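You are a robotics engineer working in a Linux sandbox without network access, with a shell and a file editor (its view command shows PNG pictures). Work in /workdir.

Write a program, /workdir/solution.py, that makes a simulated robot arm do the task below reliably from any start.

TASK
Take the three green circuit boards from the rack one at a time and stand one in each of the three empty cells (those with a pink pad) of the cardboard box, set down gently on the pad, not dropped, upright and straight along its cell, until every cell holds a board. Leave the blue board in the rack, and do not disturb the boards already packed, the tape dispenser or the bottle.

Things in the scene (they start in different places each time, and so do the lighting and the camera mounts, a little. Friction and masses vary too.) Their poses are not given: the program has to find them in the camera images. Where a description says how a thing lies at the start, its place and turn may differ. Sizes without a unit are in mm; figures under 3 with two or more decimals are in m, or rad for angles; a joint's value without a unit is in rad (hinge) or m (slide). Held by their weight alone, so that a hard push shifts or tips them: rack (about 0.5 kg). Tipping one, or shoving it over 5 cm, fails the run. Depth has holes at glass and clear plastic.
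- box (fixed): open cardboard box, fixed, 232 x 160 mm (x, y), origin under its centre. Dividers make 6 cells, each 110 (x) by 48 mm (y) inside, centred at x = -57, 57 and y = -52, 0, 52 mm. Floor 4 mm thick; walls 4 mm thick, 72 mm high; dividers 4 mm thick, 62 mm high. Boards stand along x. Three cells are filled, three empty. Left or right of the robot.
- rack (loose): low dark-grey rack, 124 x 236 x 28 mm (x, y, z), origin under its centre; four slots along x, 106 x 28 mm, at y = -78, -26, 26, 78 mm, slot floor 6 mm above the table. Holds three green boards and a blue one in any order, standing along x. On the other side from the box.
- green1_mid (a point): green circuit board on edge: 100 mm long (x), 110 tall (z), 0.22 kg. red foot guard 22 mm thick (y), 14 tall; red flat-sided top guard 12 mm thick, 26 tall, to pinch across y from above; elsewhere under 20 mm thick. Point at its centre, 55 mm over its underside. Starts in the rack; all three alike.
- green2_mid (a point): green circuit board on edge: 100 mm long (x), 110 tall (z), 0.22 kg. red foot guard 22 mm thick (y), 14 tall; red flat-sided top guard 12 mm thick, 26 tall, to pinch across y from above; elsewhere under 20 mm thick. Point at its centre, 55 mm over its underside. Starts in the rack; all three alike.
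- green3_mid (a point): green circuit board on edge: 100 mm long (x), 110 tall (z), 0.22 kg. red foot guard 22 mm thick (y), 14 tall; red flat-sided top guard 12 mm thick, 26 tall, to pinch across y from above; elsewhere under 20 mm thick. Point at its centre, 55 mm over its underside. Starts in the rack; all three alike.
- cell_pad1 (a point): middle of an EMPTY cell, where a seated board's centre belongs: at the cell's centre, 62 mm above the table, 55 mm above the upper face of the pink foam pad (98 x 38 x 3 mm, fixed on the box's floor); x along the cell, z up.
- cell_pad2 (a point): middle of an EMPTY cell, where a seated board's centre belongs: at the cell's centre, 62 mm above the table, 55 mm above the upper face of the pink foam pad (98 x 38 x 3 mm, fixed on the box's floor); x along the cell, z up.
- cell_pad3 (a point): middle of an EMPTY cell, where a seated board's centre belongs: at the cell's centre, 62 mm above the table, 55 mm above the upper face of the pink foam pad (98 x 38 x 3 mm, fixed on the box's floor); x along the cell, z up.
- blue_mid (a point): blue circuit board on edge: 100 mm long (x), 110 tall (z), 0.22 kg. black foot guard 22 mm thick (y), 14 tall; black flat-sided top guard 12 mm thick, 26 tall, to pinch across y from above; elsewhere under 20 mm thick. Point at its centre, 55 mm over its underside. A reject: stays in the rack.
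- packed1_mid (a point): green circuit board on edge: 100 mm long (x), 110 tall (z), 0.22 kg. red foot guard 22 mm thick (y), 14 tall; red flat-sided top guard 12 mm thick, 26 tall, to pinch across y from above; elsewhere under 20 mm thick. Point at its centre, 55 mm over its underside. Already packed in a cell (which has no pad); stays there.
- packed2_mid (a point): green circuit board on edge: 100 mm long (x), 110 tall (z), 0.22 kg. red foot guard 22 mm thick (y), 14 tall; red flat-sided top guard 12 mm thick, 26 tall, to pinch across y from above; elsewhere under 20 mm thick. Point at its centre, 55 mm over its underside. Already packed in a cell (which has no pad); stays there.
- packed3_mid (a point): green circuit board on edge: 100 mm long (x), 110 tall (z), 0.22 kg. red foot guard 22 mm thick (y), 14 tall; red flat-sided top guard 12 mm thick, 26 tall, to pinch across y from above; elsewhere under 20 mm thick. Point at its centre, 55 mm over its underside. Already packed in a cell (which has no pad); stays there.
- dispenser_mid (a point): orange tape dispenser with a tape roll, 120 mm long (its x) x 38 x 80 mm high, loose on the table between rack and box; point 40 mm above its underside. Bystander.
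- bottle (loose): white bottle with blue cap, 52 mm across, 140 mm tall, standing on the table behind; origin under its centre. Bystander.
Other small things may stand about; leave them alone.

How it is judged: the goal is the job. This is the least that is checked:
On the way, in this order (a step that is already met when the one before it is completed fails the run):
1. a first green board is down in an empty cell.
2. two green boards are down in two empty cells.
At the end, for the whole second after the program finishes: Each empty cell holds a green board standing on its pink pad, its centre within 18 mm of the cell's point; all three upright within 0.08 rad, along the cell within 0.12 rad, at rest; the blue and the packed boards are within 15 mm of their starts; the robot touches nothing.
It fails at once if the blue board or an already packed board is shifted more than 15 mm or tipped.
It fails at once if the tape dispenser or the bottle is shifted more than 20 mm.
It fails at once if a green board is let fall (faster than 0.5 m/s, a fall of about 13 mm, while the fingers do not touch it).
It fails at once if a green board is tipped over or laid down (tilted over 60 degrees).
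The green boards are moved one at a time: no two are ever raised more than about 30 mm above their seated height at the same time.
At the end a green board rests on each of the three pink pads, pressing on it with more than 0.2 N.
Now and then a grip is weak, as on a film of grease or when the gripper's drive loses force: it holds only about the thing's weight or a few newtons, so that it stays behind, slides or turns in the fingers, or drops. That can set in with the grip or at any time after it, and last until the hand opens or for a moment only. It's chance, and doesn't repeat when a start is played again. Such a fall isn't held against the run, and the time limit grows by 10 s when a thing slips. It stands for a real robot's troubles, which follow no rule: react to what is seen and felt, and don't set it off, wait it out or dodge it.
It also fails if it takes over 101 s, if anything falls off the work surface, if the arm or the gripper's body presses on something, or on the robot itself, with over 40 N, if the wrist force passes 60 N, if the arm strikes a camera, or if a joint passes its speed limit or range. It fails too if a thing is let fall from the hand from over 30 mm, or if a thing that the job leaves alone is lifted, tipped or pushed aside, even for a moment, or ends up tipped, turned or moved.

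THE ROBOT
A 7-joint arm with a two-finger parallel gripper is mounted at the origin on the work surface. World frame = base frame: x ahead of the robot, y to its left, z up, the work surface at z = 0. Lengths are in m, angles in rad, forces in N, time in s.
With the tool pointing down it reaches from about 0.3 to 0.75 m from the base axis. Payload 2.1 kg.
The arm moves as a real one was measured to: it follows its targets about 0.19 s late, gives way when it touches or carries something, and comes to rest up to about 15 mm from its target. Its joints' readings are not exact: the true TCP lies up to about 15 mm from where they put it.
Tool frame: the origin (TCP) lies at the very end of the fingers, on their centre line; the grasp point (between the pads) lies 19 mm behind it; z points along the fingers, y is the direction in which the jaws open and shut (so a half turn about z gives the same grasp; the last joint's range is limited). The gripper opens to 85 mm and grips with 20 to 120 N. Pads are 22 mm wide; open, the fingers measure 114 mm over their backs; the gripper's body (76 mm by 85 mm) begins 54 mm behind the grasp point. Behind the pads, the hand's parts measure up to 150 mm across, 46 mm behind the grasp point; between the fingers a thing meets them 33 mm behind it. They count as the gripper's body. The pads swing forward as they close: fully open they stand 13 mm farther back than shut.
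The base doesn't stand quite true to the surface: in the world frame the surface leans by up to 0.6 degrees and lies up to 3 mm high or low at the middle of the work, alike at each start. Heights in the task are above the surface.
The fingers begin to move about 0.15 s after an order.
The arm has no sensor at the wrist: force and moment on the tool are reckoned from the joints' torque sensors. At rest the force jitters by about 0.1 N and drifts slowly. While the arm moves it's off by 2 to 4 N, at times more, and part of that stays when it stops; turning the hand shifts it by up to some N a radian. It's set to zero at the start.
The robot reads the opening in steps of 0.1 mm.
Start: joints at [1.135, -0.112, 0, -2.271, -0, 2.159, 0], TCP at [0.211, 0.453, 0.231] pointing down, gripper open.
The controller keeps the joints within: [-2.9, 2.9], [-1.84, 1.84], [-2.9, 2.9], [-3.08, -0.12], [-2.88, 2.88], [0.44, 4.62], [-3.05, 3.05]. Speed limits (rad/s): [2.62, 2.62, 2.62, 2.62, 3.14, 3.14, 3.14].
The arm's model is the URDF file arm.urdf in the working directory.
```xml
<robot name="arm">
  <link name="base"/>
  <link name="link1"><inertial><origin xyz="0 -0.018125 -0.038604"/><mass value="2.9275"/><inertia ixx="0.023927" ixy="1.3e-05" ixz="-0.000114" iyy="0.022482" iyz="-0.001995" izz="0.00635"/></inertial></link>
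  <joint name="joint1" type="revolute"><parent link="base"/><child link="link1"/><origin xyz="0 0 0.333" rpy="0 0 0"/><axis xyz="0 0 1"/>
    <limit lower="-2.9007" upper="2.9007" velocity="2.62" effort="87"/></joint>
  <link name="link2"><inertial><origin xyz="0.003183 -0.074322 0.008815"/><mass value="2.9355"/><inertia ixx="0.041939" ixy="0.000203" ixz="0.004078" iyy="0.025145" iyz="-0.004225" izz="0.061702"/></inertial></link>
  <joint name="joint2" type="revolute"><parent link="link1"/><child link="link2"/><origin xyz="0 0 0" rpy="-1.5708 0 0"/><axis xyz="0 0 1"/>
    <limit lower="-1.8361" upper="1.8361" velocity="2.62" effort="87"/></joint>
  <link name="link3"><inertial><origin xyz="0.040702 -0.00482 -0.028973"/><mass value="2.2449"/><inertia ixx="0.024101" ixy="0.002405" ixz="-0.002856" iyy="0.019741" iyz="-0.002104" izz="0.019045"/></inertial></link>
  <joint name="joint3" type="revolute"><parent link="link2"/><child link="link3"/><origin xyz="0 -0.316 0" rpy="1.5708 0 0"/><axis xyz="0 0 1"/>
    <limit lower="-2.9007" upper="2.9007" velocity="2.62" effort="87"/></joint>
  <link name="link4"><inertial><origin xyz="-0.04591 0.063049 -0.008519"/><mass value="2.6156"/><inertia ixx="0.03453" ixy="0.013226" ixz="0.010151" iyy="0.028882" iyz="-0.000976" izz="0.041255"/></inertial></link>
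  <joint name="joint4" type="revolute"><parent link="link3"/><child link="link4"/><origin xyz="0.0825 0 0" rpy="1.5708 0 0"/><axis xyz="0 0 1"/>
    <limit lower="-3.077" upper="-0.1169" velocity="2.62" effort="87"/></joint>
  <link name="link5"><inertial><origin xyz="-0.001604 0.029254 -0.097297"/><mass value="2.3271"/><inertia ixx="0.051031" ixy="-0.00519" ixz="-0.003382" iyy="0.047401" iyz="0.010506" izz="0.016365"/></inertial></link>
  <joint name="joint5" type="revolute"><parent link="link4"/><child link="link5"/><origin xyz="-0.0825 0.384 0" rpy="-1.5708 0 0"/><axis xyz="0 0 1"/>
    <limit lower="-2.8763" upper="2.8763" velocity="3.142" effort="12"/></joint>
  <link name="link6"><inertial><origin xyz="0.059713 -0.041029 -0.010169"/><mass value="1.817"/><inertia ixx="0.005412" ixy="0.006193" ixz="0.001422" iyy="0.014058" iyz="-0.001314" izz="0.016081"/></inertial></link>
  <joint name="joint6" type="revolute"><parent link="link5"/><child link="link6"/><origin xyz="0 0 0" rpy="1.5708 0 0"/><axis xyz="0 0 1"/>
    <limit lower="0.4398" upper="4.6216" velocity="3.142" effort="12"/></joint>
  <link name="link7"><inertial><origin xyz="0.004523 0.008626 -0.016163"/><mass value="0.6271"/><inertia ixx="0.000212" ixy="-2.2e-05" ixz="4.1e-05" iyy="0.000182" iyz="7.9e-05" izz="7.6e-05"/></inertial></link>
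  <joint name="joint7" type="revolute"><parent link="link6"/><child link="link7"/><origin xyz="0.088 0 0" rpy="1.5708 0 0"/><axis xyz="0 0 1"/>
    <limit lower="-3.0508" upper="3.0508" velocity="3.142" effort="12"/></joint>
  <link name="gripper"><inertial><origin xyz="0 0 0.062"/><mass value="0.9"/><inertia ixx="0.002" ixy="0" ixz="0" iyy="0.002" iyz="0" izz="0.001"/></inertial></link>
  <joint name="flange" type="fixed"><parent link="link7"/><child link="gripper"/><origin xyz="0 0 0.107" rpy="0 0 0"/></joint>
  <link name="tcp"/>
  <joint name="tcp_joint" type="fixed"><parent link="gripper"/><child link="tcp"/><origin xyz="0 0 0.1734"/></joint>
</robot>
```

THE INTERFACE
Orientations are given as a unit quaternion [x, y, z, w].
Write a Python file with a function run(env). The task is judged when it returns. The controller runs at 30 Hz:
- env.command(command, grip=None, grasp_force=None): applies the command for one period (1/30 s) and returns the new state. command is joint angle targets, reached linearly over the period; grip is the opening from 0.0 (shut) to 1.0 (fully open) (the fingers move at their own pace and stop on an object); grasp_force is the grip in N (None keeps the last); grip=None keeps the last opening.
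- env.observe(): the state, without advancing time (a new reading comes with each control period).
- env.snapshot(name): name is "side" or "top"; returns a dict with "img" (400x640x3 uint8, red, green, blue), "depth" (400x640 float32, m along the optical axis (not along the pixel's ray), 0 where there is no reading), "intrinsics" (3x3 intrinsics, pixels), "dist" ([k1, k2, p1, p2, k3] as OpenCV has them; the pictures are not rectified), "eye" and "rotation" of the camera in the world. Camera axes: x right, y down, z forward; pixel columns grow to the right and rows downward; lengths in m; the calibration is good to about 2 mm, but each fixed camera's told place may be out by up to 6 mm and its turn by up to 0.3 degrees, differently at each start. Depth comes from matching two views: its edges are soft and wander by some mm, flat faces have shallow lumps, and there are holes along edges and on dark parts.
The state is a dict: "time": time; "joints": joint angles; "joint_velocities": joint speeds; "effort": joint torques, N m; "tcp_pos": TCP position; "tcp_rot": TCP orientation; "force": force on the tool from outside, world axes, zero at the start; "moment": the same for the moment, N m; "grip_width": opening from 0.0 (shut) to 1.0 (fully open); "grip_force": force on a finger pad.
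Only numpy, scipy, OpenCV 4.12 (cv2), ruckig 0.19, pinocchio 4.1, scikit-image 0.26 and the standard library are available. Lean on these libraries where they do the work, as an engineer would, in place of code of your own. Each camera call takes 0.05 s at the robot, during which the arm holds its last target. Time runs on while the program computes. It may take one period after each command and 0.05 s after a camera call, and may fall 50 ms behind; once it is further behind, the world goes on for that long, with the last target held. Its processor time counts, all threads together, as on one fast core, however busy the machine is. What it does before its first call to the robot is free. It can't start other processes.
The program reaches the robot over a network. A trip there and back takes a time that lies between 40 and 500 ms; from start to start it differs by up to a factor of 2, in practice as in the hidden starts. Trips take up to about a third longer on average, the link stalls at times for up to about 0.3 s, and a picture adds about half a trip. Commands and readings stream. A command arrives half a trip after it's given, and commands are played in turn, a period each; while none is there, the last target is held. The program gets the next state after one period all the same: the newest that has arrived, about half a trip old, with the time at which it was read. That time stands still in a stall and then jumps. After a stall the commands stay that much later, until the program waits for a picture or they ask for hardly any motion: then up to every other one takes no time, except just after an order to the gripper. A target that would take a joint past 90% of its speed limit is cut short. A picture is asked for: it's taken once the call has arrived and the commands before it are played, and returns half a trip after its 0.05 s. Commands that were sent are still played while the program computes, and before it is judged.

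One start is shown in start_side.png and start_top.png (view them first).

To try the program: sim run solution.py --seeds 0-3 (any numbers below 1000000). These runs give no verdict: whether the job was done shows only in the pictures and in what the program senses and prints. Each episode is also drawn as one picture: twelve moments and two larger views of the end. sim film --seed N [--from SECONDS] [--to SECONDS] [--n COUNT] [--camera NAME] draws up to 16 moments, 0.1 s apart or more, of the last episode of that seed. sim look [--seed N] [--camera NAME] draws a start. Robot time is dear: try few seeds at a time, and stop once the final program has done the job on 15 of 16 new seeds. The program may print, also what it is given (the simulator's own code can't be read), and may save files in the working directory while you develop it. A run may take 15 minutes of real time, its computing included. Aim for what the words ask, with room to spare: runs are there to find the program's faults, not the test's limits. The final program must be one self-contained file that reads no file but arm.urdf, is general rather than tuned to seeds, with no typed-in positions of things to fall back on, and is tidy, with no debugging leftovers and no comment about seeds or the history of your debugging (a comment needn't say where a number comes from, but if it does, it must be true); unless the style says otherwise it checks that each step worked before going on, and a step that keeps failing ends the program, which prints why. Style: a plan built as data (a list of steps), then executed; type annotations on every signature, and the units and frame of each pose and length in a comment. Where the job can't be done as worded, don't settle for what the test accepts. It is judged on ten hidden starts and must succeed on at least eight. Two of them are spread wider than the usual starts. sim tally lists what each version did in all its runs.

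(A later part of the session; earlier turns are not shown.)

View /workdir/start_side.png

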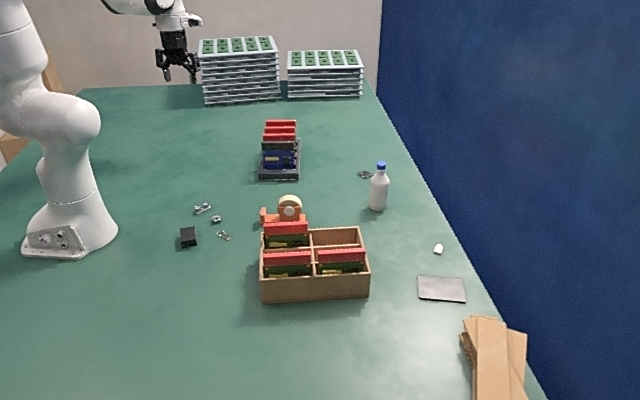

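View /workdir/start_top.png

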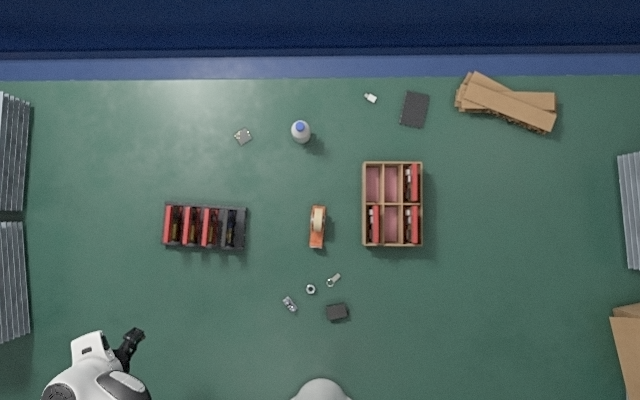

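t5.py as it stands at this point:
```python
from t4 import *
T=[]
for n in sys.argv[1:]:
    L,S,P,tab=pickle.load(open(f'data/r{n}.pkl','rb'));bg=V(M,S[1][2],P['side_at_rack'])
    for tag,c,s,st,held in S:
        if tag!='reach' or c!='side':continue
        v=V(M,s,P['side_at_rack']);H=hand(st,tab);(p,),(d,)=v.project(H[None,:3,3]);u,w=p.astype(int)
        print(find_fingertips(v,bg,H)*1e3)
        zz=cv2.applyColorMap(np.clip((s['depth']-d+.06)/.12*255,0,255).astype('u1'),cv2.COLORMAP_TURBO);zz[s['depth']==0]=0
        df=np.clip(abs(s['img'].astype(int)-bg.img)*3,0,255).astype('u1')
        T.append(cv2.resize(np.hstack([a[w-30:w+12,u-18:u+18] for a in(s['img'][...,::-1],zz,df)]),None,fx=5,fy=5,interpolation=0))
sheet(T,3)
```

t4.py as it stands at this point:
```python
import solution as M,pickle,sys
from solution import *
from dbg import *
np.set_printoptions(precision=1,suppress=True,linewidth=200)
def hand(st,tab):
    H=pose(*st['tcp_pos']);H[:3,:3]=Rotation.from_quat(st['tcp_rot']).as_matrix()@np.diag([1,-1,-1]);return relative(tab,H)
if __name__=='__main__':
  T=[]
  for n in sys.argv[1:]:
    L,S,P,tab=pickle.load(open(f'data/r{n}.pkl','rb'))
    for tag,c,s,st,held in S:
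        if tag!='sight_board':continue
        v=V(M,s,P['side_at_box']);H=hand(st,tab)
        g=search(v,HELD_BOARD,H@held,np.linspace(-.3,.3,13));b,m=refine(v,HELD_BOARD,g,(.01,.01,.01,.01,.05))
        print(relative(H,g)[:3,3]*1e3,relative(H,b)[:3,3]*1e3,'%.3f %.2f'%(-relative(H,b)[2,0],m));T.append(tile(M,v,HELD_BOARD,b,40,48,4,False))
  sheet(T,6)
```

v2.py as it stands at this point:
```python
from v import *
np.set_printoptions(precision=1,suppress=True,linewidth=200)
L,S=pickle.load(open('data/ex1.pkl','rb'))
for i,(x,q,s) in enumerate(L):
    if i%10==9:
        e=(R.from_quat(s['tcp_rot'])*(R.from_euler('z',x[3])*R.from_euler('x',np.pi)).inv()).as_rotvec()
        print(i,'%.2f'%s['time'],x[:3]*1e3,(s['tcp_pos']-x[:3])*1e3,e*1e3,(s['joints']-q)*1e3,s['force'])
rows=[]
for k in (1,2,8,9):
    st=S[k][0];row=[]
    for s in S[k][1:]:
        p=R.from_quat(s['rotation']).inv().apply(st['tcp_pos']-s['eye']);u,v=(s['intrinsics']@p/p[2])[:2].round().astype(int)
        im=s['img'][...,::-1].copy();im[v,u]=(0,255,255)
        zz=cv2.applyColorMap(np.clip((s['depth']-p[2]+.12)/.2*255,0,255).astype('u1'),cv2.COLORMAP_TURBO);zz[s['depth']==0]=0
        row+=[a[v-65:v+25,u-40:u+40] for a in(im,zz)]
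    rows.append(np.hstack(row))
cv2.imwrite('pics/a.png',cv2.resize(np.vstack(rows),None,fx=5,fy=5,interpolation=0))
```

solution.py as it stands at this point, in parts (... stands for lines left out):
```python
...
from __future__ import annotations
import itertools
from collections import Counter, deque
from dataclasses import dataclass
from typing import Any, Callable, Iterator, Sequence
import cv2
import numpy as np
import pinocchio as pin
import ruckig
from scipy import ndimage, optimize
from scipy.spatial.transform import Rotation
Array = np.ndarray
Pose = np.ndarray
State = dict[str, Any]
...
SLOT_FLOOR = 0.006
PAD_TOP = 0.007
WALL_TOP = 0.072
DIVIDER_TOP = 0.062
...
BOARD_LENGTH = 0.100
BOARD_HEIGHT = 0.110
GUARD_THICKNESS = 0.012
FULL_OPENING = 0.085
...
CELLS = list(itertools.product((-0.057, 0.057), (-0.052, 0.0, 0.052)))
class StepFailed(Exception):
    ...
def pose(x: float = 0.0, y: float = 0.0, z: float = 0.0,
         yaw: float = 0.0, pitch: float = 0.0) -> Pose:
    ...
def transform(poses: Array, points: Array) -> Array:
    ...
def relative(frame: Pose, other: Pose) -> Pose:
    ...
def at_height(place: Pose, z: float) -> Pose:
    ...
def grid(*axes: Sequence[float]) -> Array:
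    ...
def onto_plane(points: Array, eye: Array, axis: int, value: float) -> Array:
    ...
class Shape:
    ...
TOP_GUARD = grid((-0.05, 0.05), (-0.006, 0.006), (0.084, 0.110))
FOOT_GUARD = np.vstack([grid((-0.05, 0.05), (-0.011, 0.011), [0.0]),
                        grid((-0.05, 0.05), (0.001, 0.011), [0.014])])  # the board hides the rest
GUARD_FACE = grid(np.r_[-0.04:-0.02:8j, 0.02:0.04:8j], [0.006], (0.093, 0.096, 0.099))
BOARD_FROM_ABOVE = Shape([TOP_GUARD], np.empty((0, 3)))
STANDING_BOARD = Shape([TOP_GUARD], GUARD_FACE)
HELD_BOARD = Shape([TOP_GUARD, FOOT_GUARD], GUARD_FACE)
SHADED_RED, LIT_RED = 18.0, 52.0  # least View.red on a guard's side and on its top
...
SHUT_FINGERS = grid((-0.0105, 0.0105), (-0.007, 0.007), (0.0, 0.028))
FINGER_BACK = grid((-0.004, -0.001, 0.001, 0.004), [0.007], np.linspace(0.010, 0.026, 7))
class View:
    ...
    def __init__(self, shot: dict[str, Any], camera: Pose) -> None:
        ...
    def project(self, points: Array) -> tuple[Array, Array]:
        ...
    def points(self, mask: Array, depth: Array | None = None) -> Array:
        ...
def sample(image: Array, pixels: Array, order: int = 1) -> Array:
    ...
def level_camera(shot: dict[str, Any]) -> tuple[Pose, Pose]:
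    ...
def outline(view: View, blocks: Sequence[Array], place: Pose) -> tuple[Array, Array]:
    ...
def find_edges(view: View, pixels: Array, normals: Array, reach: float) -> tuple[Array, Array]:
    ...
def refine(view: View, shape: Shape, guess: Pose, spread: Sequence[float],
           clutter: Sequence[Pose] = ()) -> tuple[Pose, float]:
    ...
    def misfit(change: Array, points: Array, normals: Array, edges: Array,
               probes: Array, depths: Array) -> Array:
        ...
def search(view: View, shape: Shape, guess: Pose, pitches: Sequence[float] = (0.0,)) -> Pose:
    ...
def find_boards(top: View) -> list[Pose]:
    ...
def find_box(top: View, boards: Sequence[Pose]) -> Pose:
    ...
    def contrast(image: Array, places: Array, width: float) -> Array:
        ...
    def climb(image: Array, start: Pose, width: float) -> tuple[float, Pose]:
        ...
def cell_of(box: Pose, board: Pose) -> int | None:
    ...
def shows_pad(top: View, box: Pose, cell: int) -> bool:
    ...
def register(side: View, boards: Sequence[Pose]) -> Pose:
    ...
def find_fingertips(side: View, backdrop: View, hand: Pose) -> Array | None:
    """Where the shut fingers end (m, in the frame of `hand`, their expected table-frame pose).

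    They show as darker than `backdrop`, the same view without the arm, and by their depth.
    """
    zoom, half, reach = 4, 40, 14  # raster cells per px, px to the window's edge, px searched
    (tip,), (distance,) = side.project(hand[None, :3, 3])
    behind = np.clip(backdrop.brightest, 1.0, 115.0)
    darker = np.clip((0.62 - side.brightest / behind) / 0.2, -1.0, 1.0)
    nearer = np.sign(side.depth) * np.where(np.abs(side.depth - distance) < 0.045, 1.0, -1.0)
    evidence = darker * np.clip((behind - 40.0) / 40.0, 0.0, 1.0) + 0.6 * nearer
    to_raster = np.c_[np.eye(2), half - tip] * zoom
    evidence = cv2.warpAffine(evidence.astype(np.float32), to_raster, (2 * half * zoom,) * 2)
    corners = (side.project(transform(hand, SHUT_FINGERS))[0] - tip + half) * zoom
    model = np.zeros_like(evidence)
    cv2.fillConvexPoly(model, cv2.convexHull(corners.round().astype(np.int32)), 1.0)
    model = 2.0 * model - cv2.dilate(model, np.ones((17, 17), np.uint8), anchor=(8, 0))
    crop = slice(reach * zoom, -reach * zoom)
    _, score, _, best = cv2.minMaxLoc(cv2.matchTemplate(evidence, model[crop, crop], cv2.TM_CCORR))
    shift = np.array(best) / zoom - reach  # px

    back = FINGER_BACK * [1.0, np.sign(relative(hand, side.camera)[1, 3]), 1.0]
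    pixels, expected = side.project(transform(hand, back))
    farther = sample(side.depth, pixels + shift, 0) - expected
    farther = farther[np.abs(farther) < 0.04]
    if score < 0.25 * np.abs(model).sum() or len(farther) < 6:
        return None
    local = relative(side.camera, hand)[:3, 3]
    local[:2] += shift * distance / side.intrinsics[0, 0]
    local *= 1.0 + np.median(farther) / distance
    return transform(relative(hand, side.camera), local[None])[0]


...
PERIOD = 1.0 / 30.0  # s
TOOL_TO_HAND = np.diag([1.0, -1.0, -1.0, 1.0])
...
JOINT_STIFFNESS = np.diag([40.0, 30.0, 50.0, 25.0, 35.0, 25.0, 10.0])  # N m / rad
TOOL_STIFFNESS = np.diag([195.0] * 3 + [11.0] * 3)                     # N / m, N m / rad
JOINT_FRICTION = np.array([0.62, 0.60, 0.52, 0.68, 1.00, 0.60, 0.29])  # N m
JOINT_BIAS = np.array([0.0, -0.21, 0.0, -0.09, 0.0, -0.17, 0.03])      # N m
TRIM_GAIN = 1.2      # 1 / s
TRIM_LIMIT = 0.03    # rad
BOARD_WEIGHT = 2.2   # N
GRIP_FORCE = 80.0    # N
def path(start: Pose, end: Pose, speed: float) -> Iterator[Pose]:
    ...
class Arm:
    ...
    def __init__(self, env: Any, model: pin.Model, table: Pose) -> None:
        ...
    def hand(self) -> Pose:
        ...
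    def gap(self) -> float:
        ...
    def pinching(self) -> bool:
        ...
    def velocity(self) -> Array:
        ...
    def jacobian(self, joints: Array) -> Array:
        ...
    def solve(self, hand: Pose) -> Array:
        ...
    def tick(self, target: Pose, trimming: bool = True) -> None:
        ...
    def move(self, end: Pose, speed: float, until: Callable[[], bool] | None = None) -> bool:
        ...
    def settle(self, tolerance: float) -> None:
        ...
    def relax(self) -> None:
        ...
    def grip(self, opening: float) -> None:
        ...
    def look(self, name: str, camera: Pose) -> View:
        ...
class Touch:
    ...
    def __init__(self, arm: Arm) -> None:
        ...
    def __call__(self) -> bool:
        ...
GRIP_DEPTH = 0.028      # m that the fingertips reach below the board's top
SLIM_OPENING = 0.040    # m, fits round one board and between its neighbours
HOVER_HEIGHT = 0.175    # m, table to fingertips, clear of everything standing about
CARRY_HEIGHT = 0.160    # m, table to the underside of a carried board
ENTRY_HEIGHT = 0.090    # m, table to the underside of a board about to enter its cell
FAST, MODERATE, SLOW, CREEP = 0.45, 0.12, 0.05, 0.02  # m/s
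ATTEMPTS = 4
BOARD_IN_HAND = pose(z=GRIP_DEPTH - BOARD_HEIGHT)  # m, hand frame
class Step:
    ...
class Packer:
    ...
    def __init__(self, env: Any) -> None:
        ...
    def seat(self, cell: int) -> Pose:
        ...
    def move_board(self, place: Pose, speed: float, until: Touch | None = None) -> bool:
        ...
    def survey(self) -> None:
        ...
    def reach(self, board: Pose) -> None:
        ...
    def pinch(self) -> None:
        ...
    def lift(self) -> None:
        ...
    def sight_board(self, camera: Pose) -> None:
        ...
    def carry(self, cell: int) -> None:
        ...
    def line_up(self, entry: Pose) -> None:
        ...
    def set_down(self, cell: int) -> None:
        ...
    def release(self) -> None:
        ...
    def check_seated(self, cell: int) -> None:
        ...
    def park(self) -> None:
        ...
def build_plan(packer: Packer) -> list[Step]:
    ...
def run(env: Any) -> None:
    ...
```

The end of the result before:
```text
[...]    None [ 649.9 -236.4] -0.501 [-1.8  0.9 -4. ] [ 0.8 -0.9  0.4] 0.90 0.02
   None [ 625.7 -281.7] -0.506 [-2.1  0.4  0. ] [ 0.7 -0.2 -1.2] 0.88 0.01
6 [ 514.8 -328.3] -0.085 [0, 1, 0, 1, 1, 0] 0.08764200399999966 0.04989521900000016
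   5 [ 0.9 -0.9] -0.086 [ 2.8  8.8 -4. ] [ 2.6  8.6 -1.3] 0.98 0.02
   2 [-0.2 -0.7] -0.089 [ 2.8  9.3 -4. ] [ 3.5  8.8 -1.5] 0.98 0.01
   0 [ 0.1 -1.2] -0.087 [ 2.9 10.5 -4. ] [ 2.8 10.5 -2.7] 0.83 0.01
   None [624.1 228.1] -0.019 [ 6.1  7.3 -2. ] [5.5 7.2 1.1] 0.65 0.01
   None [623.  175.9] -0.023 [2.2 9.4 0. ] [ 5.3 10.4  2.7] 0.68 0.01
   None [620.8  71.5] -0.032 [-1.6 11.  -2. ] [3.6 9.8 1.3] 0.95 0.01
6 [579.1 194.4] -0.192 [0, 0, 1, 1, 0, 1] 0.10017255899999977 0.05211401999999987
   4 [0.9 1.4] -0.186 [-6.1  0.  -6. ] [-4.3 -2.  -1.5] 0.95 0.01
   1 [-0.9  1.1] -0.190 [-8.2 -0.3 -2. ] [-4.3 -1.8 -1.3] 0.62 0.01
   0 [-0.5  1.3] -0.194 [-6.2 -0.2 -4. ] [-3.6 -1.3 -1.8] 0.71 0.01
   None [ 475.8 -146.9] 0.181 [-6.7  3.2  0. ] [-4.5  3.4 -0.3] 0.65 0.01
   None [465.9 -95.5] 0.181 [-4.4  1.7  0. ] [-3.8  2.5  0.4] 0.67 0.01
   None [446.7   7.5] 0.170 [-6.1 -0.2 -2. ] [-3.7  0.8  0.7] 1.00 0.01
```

```bash
cd /workdir; sed -i 's/anchor=(8, 0)/anchor=(8, 16)/' solution.py; python t5.py 66335 90929; cat > t6.py <<'E'
from t4 import *
L,S=pickle.load(open('data/ex1.pkl','rb'));cam,tab=level_camera(S[0][1])
for st,s,_ in S[2:9]:
    r=find_fingertips(View(s,cam),View(S[0][1],cam),hand(st,tab));print(r if r is None else r*1e3)
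L,S,P,tab=pickle.load(open('data/r90929.pkl','rb'))
for i,(tag,T,q,g,st,tr) in enumerate(L[:700]):
    if i%6==0:
        H=hand(st,tab);print('%.2f'%st['time'],tag,T[:3,3]*1e3,(H-T)[:3,3]*1e3,pin.log3(H[:3,:3]@T[:3,:3].T)*1e3,st['force'],'%.1f %.0f'%(st['grip_width']*85,st['grip_force']),(tr*1e3).round())
E
python t6.py
```

```text
[ 11.9  13.7 -10.7]
[ 14.1  15.  -11.7]
[ 9.1  9.6 -9.5]
[-8.8  8.  -0.9]
[-10.1   9.7  -1.2]
[-8.   6.8  1.5]
[-10.1   6.5   2. ]
[-10.2   6.7   1.8]
[-10.5   7.2   0.8]
[-10.6   4.6  -0.9]
[-10.4   4.3  -0. ]
[-11.9   6.4  -1. ]
[-6.   2.  -1.5]
[-6.4  1.6 -2.9]
[-6.7 -0.2 -1.4]
[-6.6  4.  -2.9]
[-4.4  1.5 -2.4]
[-0.6 -1.1 -0.5]
[-0.3 -4.1  2.9]
1.41 reach [210.9 454.9 227.4] [-0.  0.  0.] [ 0. -0.  0.] [-0.   0.1  0. ] 85.0 0 [0. 0. 0. 0. 0. 0. 0.]
1.59 reach [212.8 448.9 227. ] [-1.9  6.   0.5] [-0.  -0.  12.7] [-0.1  0.1  0.2] 85.0 0 [0. 0. 0. 0. 0. 0. 0.]
1.78 reach [222.7 418.5 224.7] [-11.2  35.7   2.2] [-1.2  0.5 75.3] [-0.3  0.3  0.1] 67.1 0 [0. 0. 0. 0. 0. 0. 0.]
2.02 reach [242.2 357.9 220.3] [-24.5  83.8   3. ] [ -7.6   4.3 172.1] [-0.8  1.9  0.7] 32.0 0 [0. 0. 0. 0. 0. 0. 0.]
2.21 reach [268.7 276.1 214.3] [-34.9 130.4   4.5] [-14.1   9.9 263.3] [-0.7  1.7 -0.6] 2.2 0 [0. 0. 0. 0. 0. 0. 0.]
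2.41 reach [296.3 190.6 208.1] [-34.5 147.4   6.2] [-18.3  18.4 298.7] [-1.2  2.6 -0.3] 0.0 0 [0. 0. 0. 0. 0. 0. 0.]
2.61 reach [324.  105.2 201.9] [-31.8 145.    9.1] [-10.2  21.4 300.2] [-1.6  0.3 -0.3] 0.0 0 [0. 0. 0. 0. 0. 0. 0.]
2.81 reach [351.6  19.8 195.6] [-37.4 143.4  10.9] [ -1.2  16.6 305.7] [-2.8  0.4  0.1] 0.0 0 [0. 0. 0. 0. 0. 0. 0.]
3.01 reach [379.2 -65.7 189.4] [-42.4 142.3  11.3] [  3.2   8.3 307.2] [-4.2  0.2  0.5] 0.0 0 [0. 0. 0. 0. 0. 0. 0.]
3.21 reach [ 406.3 -149.4  183.3] [-48.3 139.7  13.8] [  0.5 -11.7 303.6] [-4.4 -0.4 -0.1] 0.0 0 [0. 0. 0. 0. 0. 0. 0.]
3.41 reach [ 427.8 -216.   178.4] [-49.4 122.7  16.3] [ -8.  -23.1 263.9] [-6.3  0.5  0.7] 0.0 0 [0. 0. 0. 0. 0. 0. 0.]
3.60 reach [ 439.7 -252.9  175.7] [-39.7  85.1  15.8] [-12.  -22.1 184.5] [-5.8  0.8 -0.5] 0.0 0 [0. 0. 0. 0. 0. 0. 0.]
3.81 reach [ 442.9 -262.7  175. ] [-21.6  32.3   9.4] [ -8.7 -13.7  78.8] [-7.6  1.6 -1.1] 0.0 0 [0. 0. 0. 0. 0. 0. 0.]
4.00 reach [ 443.  -262.9  175. ] [-8.8  2.7  1.5] [-3.9 -5.2 18.4] [-7.6  1.1 -0.2] 0.0 0 [0. 0. 0. 0. 0. 0. 0.]
4.20 reach [ 443.  -262.9  175. ] [-2.5 -3.7 -2.3] [-0.3  0.7  1.4] [-7.8  1.8 -0.6] 0.0 0 [-1.  1.  2.  2.  0. -1.  2.]
4.41 reach [ 443.  -262.9  175. ] [-0.4 -2.1 -1.7] [ 0.3  1.5 -0.2] [-8.5  1.9 -0.6] 0.0 0 [-2. -0.  5.  2.  0. -2.  4.]
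4.58 reach [ 443.  -262.9  175. ] [ 1.1 -0.3 -1.1] [0.2 1.3 0.1] [-8.3  1.7 -0.9] 0.0 0 [-3. -2.  6.  1.  0. -2.  4.]
5.55 reach [ 443.1 -263.   174.5] [1.7 0.  0.7] [-1.  -0.9 -0.5] [-8.3  1.8 -0.5] 0.0 0 [-3. -3.  6. -0.  1. -2.  3.]
5.75 reach [ 444.8 -265.4  162.9] [-0.   2.4 12.3] [-1.  -0.8 -0.6] [-8.2  1.9 -0.5] 1.4 0 [-3. -3.  5. -1.  1. -2.  3.]
5.95 reach [ 448.2 -270.1  140.4] [-4.7  7.2 32.7] [ 0.1  0.9 -1.9] [-8.5  2.2  0.3] 30.7 0 [-3. -4.  5. -2.  1. -2.  2.]
6.15 reach [ 450.1 -272.8  127.5] [-7.   7.6 32.3] [-1.2 -1.  -4.6] [-8.5  2.1  0.6] 40.0 0 [-2. -4.  4. -1.  1. -3.  1.]
6.35 reach [ 450.2 -273.   126.8] [-5.3  3.7 10.9] [-0.   1.  -5.1] [-9.1  1.7 -0.5] 40.0 0 [-1. -2.  4.  1.  1. -4.  0.]
6.51 reach [ 450.2 -273.   126.8] [-4.3  2.  -1. ] [ 2.7  5.5 -4.8] [-7.8  1.5 -0.4] 40.0 0 [-1.  0.  3.  4.  1. -4. -1.]
6.76 reach [ 450.2 -273.   126.8] [-1.2  0.  -1.6] [ 1.8  3.9 -3.4] [-7.8  1.9  0.1] 40.0 0 [-0.  0.  3.  6.  2. -3. -2.]
6.94 reach [ 450.2 -273.   126.8] [ 0.2 -0.8 -0.2] [ 0.1  1.2 -2.3] [-7.4  2.4 -0.1] 40.0 0 [ 1. -0.  2.  5.  2. -3. -3.]
7.14 reach [ 450.2 -273.   124.5] [ 0.5 -1.   2.3] [-0.2  0.7 -1.2] [-7.4  2.1 -0.1] 40.0 0 [ 1. -1.  2.  5.  2. -2. -3.]
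7.35 reach [ 450.2 -273.   114.9] [ 0.9 -0.3 11.9] [-0.2  0.7  0.5] [-7.6  1.8 -0. ] 40.0 0 [ 2. -1.  1.  4.  3. -2. -4.]
7.54 reach [ 450.2 -273.   104.9] [ 1.   0.5 19.2] [-0.8 -0.4  1.9] [-7.8  1.9  0.7] 40.0 0 [ 2. -2.  1.  3.  3. -2. -4.]
7.74 reach [ 450.2 -273.    94.9] [ 0.2  1.1 19.7] [-0.8 -0.5  1.8] [-6.9  1.6  1.1] 40.0 0 [ 2. -2.  0.  3.  3. -2. -4.]
7.94 reach [ 450.2 -273.    85.5] [-0.2  1.4 18.3] [-0.2  0.2  1.4] [-6.8  1.1  0.9] 40.0 0 [ 2. -2. -0.  4.  3. -3. -4.]
8.15 reach [ 450.2 -273.    83.8] [-0.3  1.2  9.6] [0.  0.2 0.8] [-6.7  1.5  1.5] 40.0 0 [ 2. -1. -1.  4.  4. -3. -5.]
8.36 reach [ 450.2 -273.    83.8] [-0.4  0.9  1.3] [0.7 1.4 0.3] [-7.   0.9  1. ] 40.0 0 [ 2. -1. -1.  5.  4. -3. -5.]
8.51 pinch [ 449.6 -272.2   83.3] [ 0. -0. -0.] [ 0.  -0.1 -0.1] [-7.3  1.2  1.2] 40.0 0 [-1. -0.  1. -0. -0.  0.  0.]
8.75 pinch [ 449.6 -272.2   83.3] [ 0.1 -0.3  0.1] [-0.5 -0.9 -0.3] [-7.3  1.4  1.2] 40.0 0 [-1. -0.  1. -0. -0.  0.  0.]
8.95 pinch [ 449.6 -272.2   83.3] [ 0.2 -0.3  0.1] [-0.5 -1.  -0.3] [-7.2  1.1  1.4] 23.0 0 [-1. -0.  1. -0. -0.  0.  0.]
9.12 pinch [ 449.6 -272.2   83.3] [-0.2 -0.7 -0.1] [-0.6 -0.5 -0.9] [-7.3  1.5 -0.2] 11.0 77 [-1. -0.  1. -0. -0.  0.  0.]
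9.32 lift [ 449.3 -272.9   84.4] [ 0.   0.  -1.2] [ 0.  -0.   0.1] [-7.3  1.2  1.1] 11.0 78 [ 0.  0. -0.  0.  0. -0. -0.]
9.53 lift [ 449.3 -272.9   99.4] [  0.   -0.  -16.1] [-0.1 -0.1  0. ] [-7.4  1.4 -1.3] 11.0 78 [ 0.  0. -0.  0.  0. -0. -0.]
9.75 lift [ 449.3 -272.9  123.2] [  0.9  -0.5 -36.8] [0.2 0.2 0.1] [-7.6  1.7 -1.8] 11.0 77 [ 0.  0. -0.  0.  0. -0. -0.]
9.95 lift [ 449.3 -272.9  147.2] [  2.8  -1.5 -44.6] [1.8 2.4 0.2] [-8.7  1.2 -3.3] 11.0 77 [ 0.  0. -0.  0.  0. -0. -0.]
10.15 lift [ 449.3 -272.9  171.2] [  3.9  -1.9 -42.7] [1.  0.5 0.5] [-6.9  1.1 -2.2] 11.0 77 [ 0.  0. -0.  0.  0. -0. -0.]
10.36 lift [ 449.3 -272.9  195.2] [  3.8  -1.6 -39.3] [ 0.1 -1.6  0.9] [-7.   1.1 -2.8] 11.0 77 [ 0.  0. -0.  0.  0. -0. -0.]
10.54 lift [ 449.3 -272.9  219.2] [  3.3  -1.  -41.1] [ 0.2 -2.   1. ] [-7.1  1.9 -2.8] 11.0 77 [ 0.  0. -0.  0.  0. -0. -0.]
10.72 lift [ 449.3 -272.9  235.9] [  2.9  -0.6 -35.8] [ 0.3 -2.2  1.3] [-6.6  1.1 -3.1] 11.0 77 [ 0.  0. -0.  0.  0. -0. -0.]
10.95 carry [ 449.4 -272.9  237.7] [  2.7  -0.2 -11.2] [-0.1 -3.5  1.7] [-6.7  1.6 -2.8] 11.0 77 [ 0. -0. -0. -0. -0. -0.  0.]
11.13 carry [ 451.8 -267.   237.7] [ 0.1 -5.9  2.7] [-2.  -6.7 -5.9] [-6.6  1.8 -2.7] 11.0 77 [-0. -1. -0. -1. -1. -1.  0.]
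11.35 carry [ 463.9 -237.4  237.7] [-12.5 -34.3   4.2] [ -1.1  -5.4 -43.5] [-6.6  0.7 -3.2] 11.0 77 [-1. -0. -0. -2. -1. -1.  1.]
11.55 carry [ 488.2 -178.4  237.7] [-32.2 -81.2   1.8] [   1.5   -0.4 -103.8] [-7.  -0.2 -2.4] 11.0 77 [-1.  0. -0. -3. -1. -0.  1.]
11.75 carry [521.  -98.6 237.8] [ -49.2 -123.4   -1.6] [   3.1    5.3 -159.6] [-7.5 -0.3 -3.6] 11.0 77 [-1.  0. -0. -3. -1. -0.  1.]
11.95 carry [555.3 -15.4 237.8] [ -56.5 -138.5   -1.7] [   1.7    6.1 -183.1] [-6.6 -1.  -2.7] 11.0 77 [-1.  0. -0. -3. -1. -0.  1.]
12.16 carry [589.5  67.9 237.8] [ -59.3 -132.9    1.6] [  -0.3   -2.9 -181.2] [-5.6 -0.1 -2.8] 11.0 77 [-1.  0. -0. -3. -1. -0.  1.]
12.35 carry [622.8 148.8 237.8] [ -64.9 -134.1    3.9] [   0.8   -7.5 -183.8] [-6.  -0.9 -2.4] 11.0 77 [-1.  0. -0. -3. -1. -0.  1.]
12.53 carry [648.5 211.5 237.8] [ -63.6 -123.5    5.3] [   2.5   -8.9 -167.4] [-5.6 -0.1 -1.6] 11.0 77 [-1.  0. -0. -3. -1. -0.  1.]
12.74 carry [662.3 244.9 237.8] [-47.3 -77.6   5.9] [   3.9   -7.7 -104.6] [-5.1  0.2 -1.6] 11.0 77 [-1.  0. -0. -3. -1. -0.  1.]
12.93 carry [665.6 252.9 237.8] [-28.4 -31.    3.9] [  3.7  -3.7 -45.1] [-3.6  0.9 -2.6] 11.0 77 [-1.  0. -0. -3. -1. -0.  1.]
13.14 carry [665.6 253.  237.8] [-12.8  -2.3   0.2] [  2.7   0.7 -10.5] [-3.9 -0.1 -2.3] 11.0 77 [-1.  0. -0. -3. -1. -0.  1.]
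13.34 carry [665.6 253.  237.8] [-5.5  1.7 -1.4] [ 1.6  2.3 -2.9] [-4.  -0.4 -2.1] 11.0 77 [-1.  4. -1.  3. -1. -3. -1.]
13.54 carry [665.6 253.  237.8] [-3.3  0.9 -0.1] [ 0.5  2.  -2.1] [-4.  -0.3 -1.9] 11.0 77 [-1.  6. -2.  7. -1. -4. -2.]
13.73 carry [665.6 253.  237.8] [-1.9 -0.7  1.1] [-0.7  1.1 -2.2] [-4.1 -0.1 -2.1] 11.0 77 [-2.  8. -2. 10. -1. -4. -3.]
13.95 carry [665.6 253.  237.8] [-0.6 -2.   1.2] [-1.8  0.2 -2.4] [-4.1 -0.  -2.5] 11.0 77 [-2.  9. -1. 11. -2. -4. -3.]
14.42 set_down [665.3 251.6 235.9] [ 0.7 -0.5  2.2] [-2.5  2.  -1.2] [-4.2  0.  -2.5] 11.0 77 [-2. 10. -0. 11. -2. -4. -3.]
14.58 set_down [663.5 243.2 224.5] [ 2.5  7.9 13.5] [-6.3 13.5  0.7] [-4.3  0.1 -2.5] 11.0 77 [-2. 10.  1. 11. -2. -3. -3.]
14.82 set_down [662.2 236.9 216.2] [ 6.9 11.4 17.5] [-5.8 13.2  0.8] [-3.8  0.3 -1.2] 11.0 77 [-3.  9.  2. 10. -2. -2. -2.]
15.02 line_up [662.2 236.7 215.3] [8.8 4.1 4.3] [-2.3  3.8 -1. ] [-4.  -0.9 -2.4] 11.0 77 [-3.  5.  3.  4. -2. -1. -2.]
15.22 line_up [662.2 236.7 203.5] [ 6.3 -0.6  8. ] [-1.6  3.7 -2.1] [-4.2 -1.1 -2.6] 11.0 77 [-2. -2.  3. -6. -2.  2. -2.]
15.41 line_up [662.2 236.7 181.5] [ 3.4  0.7 29.6] [0.6 2.3 0.6] [-4.1 -1.  -1.7] 11.0 77 [ -2.  -7.   3. -14.  -2.   5.  -1.]
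15.62 line_up [662.2 236.7 171.1] [ 0.2  1.  26.3] [1.8 1.9 2.4] [-4.6 -1.3 -2.5] 11.0 77 [ -1. -10.   3. -18.  -2.   7.  -1.]
15.79 line_up [662.2 236.7 170.8] [-3.1  0.4  8.7] [1.3 4.4 2.9] [-4.9 -0.5 -3.2] 11.0 77 [ -1.  -9.   2. -18.  -3.   8.  -0.]
16.02 line_up [662.2 236.7 170.8] [-4.9 -0.1 -2.8] [0.5 6.6 3. ] [-5.6 -0.6 -3. ] 11.0 77 [  0.  -7.   1. -14.  -3.   8.   0.]
16.21 line_up [662.2 236.7 170.8] [-4.7  0.8 -2.7] [1.1 4.9 4.2] [-5.5 -1.  -2.6] 11.0 77 [  1.  -6.  -0. -10.  -3.   6.   1.]
16.41 line_up [662.2 236.7 170.8] [-4.2  1.8 -1.8] [1.4 2.9 5.4] [-5.7 -1.  -2.6] 11.0 77 [ 1. -4. -2. -6. -3.  5.  1.]
16.60 line_up [662.2 236.7 170.8] [-2.7  1.9 -0.1] [ 1.9 -0.7  5. ] [-5.7 -0.7 -2.8] 11.0 77 [ 1. -2. -2. -2. -3.  3.  2.]
16.82 line_up [662.2 236.7 170.8] [-1.3  1.5  1.7] [ 2.2 -3.4  3.9] [-6.1 -0.9 -2.6] 11.0 77 [ 0. -0. -3.  0. -3.  2.  2.]
17.02 line_up [662.2 236.7 170.8] [-0.8  0.8  2.4] [ 1.7 -3.7  2.7] [-6.  -0.7 -2.7] 11.0 77 [-0.  2. -3.  2. -3.  1.  2.]
17.22 line_up [662.2 236.7 170.8] [-0.7  0.1  2.6] [ 0.9 -3.2  1.5] [-6.  -0.4 -2.5] 11.0 77 [-0.  3. -3.  4. -3.  0.  3.]
17.71 set_down [662.2 236.7 170.8] [-0.5 -0.5  1.5] [-0.2 -1.3 -0.2] [-5.9 -0.3 -2.5] 11.0 77 [-1.  5. -3.  5. -3. -0.  3.]
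17.91 set_down [662.2 236.8 165.6] [-0.4 -0.6  6.3] [-0.2 -1.2  0.1] [-5.7 -0.2 -2.2] 11.0 77 [-1.  6. -2.  6. -3. -0.  3.]
18.09 set_down [662.3 237.  155.6] [-0.7 -0.8 15.4] [-0.6 -0.1  0.6] [-5.7 -0.3 -1.8] 11.0 77 [-1.  7. -2.  7. -4. -0.  3.]
18.30 set_down [662.5 237.1 145.6] [-0.5 -1.  17.8] [-1.2  1.2  0.6] [-4.9 -1.  -1.5] 11.0 77 [-1.  7. -1.  7. -4. -0.  3.]
18.49 set_down [662.6 237.3 135.6] [-0.3 -1.2 16.6] [-1.6  2.4  0.7] [-5.5 -0.8 -1.7] 11.0 77 [-2.  7. -1.  7. -4.  0.  3.]
18.71 set_down [662.7 237.5 125.6] [ 0.  -1.3 15.2] [-1.7  2.4  0.7] [-4.5 -1.1 -2. ] 11.0 77 [-2.  7. -0.  6. -4.  1.  3.]
18.90 set_down [662.8 237.7 115.6] [ 0.1 -1.4 16. ] [-1.6  1.8  0.9] [-4.2 -1.5 -1.9] 11.0 77 [-2.  6.  0.  5. -4.  2.  4.]
19.11 set_down [662.9 237.9 105.6] [-0.  -0.9 16.2] [-0.7  1.1  1.2] [-4.2 -2.1 -2.2] 11.0 77 [-2.  6.  0.  5. -4.  3.  4.]
19.31 set_down [663.  238.   97.8] [-0.4 -0.2 14. ] [0.2 1.  1.5] [-3.5 -1.6 -2.1] 11.0 77 [-2.  6.  0.  4. -4.  4.  4.]
19.51 set_down [663.  238.   96.8] [-0.5  0.3  5.1] [0.6 1.  1.1] [-3.6 -1.7 -2.3] 11.0 77 [-2.  6.  0.  4. -4.  4.  4.]
19.68 set_down [663. 238.  93.] [-0.6  0.6  3.1] [0.4 1.7 1. ] [-4.3 -1.7 -2.5] 11.0 77 [-1.  6. -0.  4. -4.  4.  4.]
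19.90 set_down [663. 238.  89.] [-0.4  1.1  5.9] [0.7 0.8 1. ] [-4.3 -1.8 -2.4] 11.0 77 [-1.  5. -1.  4. -4.  4.  4.]
20.10 set_down [663. 238.  85.] [-0.2  1.3  7.6] [ 1.  -0.1  0.9] [-4.4 -1.8 -2.6] 11.0 77 [-1.  5. -1.  4. -4.  4.  4.]
20.28 set_down [663. 238.  81.] [-0.3  1.2  7.6] [1.  0.  0.8] [-4.5 -1.7 -2.6] 11.0 77 [-1.  5. -1.  4. -4.  4.  4.]
20.50 release [663.  239.3  87.5] [ 0. -0.  0.] [ 0. -0.  0.] [-5.  -1.6  1.2] 11.0 78 [-1.  0.  2. -0. -1.  0.  1.]
20.71 release [663.  239.3  87.5] [ 0.1 -0.  -0. ] [ 0.1 -0.3 -0. ] [-4.9 -1.7  1.9] 11.0 78 [-1.  0.  2. -0. -1.  0.  1.]
20.91 release [663.  239.3  87.5] [ 0.  -0.  -0.1] [ 0.1 -0.2 -0. ] [-4.3 -1.7 -0.5] 33.0 0 [-1.  0.  2. -0. -1.  0.  1.]
21.11 release [663.  239.3  87.5] [ 0.  -0.  -0.1] [ 0.  -0.2 -0. ] [-4.3 -1.8 -0.4] 40.0 0 [-1.  0.  2. -0. -1.  0.  1.]
21.31 release [663.1 239.3  88.6] [-0.   0.1 -1.2] [ 0.  -0.   0.1] [-4.2 -1.7 -0.4] 40.0 0 [-1.  0.  2. -0. -1.  0.  1.]
21.50 release [663.1 239.3 103.6] [ -0.    0.  -16.2] [-0.  0.  0.] [-4.4 -1.6 -0.4] 40.0 0 [-1.  0.  2. -0. -1.  0.  1.]
21.69 release [663.1 239.3 127.4] [  0.4   0.2 -38.4] [ 0.1 -0.1  0.1] [-4.7 -1.6 -1.2] 40.0 0 [-1.  0.  2. -0. -1.  0.  1.]
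21.91 release [663.1 239.3 151.4] [  2.1   0.9 -45.7] [0.1 0.3 0.2] [-4.6 -1.  -1.1] 40.0 0 [-1.  0.  2. -0. -1.  0.  1.]
22.11 release [663.1 239.3 171.2] [  2.6   1.4 -38.7] [ 0.8 -1.4  0.6] [-4.2 -0.7 -0.6] 40.0 0 [-1.  0.  2. -0. -1.  0.  1.]
22.28 release [663.1 239.3 175. ] [  2.1   1.4 -19.9] [ 1.1 -2.   0.9] [-3.9 -1.2  0.1] 40.0 0 [-1. -0.  2. -0. -1. -0.  1.]
23.00 reach [661.5 235.6 175. ] [2.4 4.7 2.1] [ 1.3 -2.3  6.5] [-4.3 -0.3  0.3] 40.0 0 [-1.  0.  1. -2. -1.  2.  1.]
23.20 reach [650.6 211.1 175. ] [12.7 28.   0.7] [ 0.6 -1.6 42.3] [-3.9  0.4  0.6] 21.8 0 [-1.  0.  1. -3. -1.  2.  1.]
23.40 reach [626.7 157.5 175. ] [35.1 72.5 -4.6] [ -0.3  -2.  108.2] [-3.7  0.7  0.2] 0.0 0 [-1.  0.  0. -3. -1.  2.  1.]
23.60 reach [592.6  80.8 175. ] [ 61.5 115.1  -7.9] [ -2.   -4.4 171.6] [-3.8  1.8 -0.2] 0.0 0 [-1.  0.  0. -3. -1.  2.  1.]
23.80 reach [556.   -1.4 175. ] [ 77.8 129.6  -7.6] [ -4.1  -3.6 199.8] [-3.9  0.5 -0.4] 0.0 0 [-1.  0.  0. -3. -1.  2.  1.]
23.99 reach [519.6 -83.2 175. ] [ 80.9 127.   -5.9] [ -4.5   0.1 203.1] [-5.3  1.6 -0.3] 0.0 0 [-1.  0.  0. -3. -1.  2.  1.]
24.19 reach [ 488.3 -153.7  175. ] [ 69.1 110.4  -4.7] [ -2.6   3.5 183.3] [-5.8  1.1  0.7] 0.0 0 [-1.  0.  0. -3. -1.  2.  1.]
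24.41 reach [ 469.  -197.1  175. ] [42.5 71.1 -4. ] [  0.1   4.9 123.3] [-7.2  1.2 -0.8] 0.0 0 [-1.  0.  0. -3. -1.  2.  1.]
24.61 reach [ 462.2 -212.4  175. ] [17.  30.8 -3.1] [ 2.3  6.  58.2] [-6.8  0.7  0. ] 0.0 0 [-1.  0.  0. -3. -1.  2.  1.]
24.80 reach [ 461.7 -213.4  175. ] [ 2.   2.8 -2.1] [ 2.6  5.3 11.9] [-7.8  1.   0.4] 0.0 0 [-1.  0.  0. -3. -1.  2.  1.]
25.00 reach [ 461.7 -213.4  175. ] [-1.  -3.7 -2. ] [ 2.7  5.1 -0.5] [-6.9  1.5  0.1] 0.0 0 [-1. -1.  1. -4. -1.  3.  1.]
25.20 reach [ 461.7 -213.4  175. ] [-0.3 -2.3 -2. ] [2.6 5.1 2.7] [-6.9  1.4  0.4] 0.0 0 [-2. -3.  4. -5. -1.  3.  3.]
25.40 reach [ 461.7 -213.4  175. ] [ 0.5  1.4 -2.2] [3.  5.8 9.5] [-7.   1.3  0.3] 0.0 0 [-3. -5.  6. -7. -1.  4.  5.]
25.61 reach [ 461.7 -213.4  175. ] [ 0.8  4.1 -2.2] [3.  5.9 6.2] [-6.9  1.5  0.2] 0.0 0 [-4. -6.  5. -7. -1.  5.  6.]
26.52 reach [ 462.4 -214.1  171.1] [-0.1  3.6  1.9] [0.3 0.2 1.3] [-6.8  1.7 -0.1] 0.0 0 [-4. -7.  4. -6. -1.  4.  5.]
26.72 reach [ 465.7 -217.9  151.8] [-3.6  7.1 21.1] [0.3 0.3 0.6] [-6.6  1.8  0.2] 16.9 0 [-5. -7.  3. -6. -1.  3.  4.]
26.80 reach [ 469.2 -221.8  131.5] [-7.3 10.3 40.2] [-0.2 -0.9 -1. ] [-6.8  1.5  1. ] 29.5 0 [-4. -6.  2. -4. -1.  2.  3.]
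27.12 reach [ 470.  -222.8  126.5] [-7.2  6.1 24.3] [-0.7 -1.7 -6. ] [-6.9  1.  -0. ] 40.0 0 [-4. -5.  1. -2. -1. -0.  1.]
```

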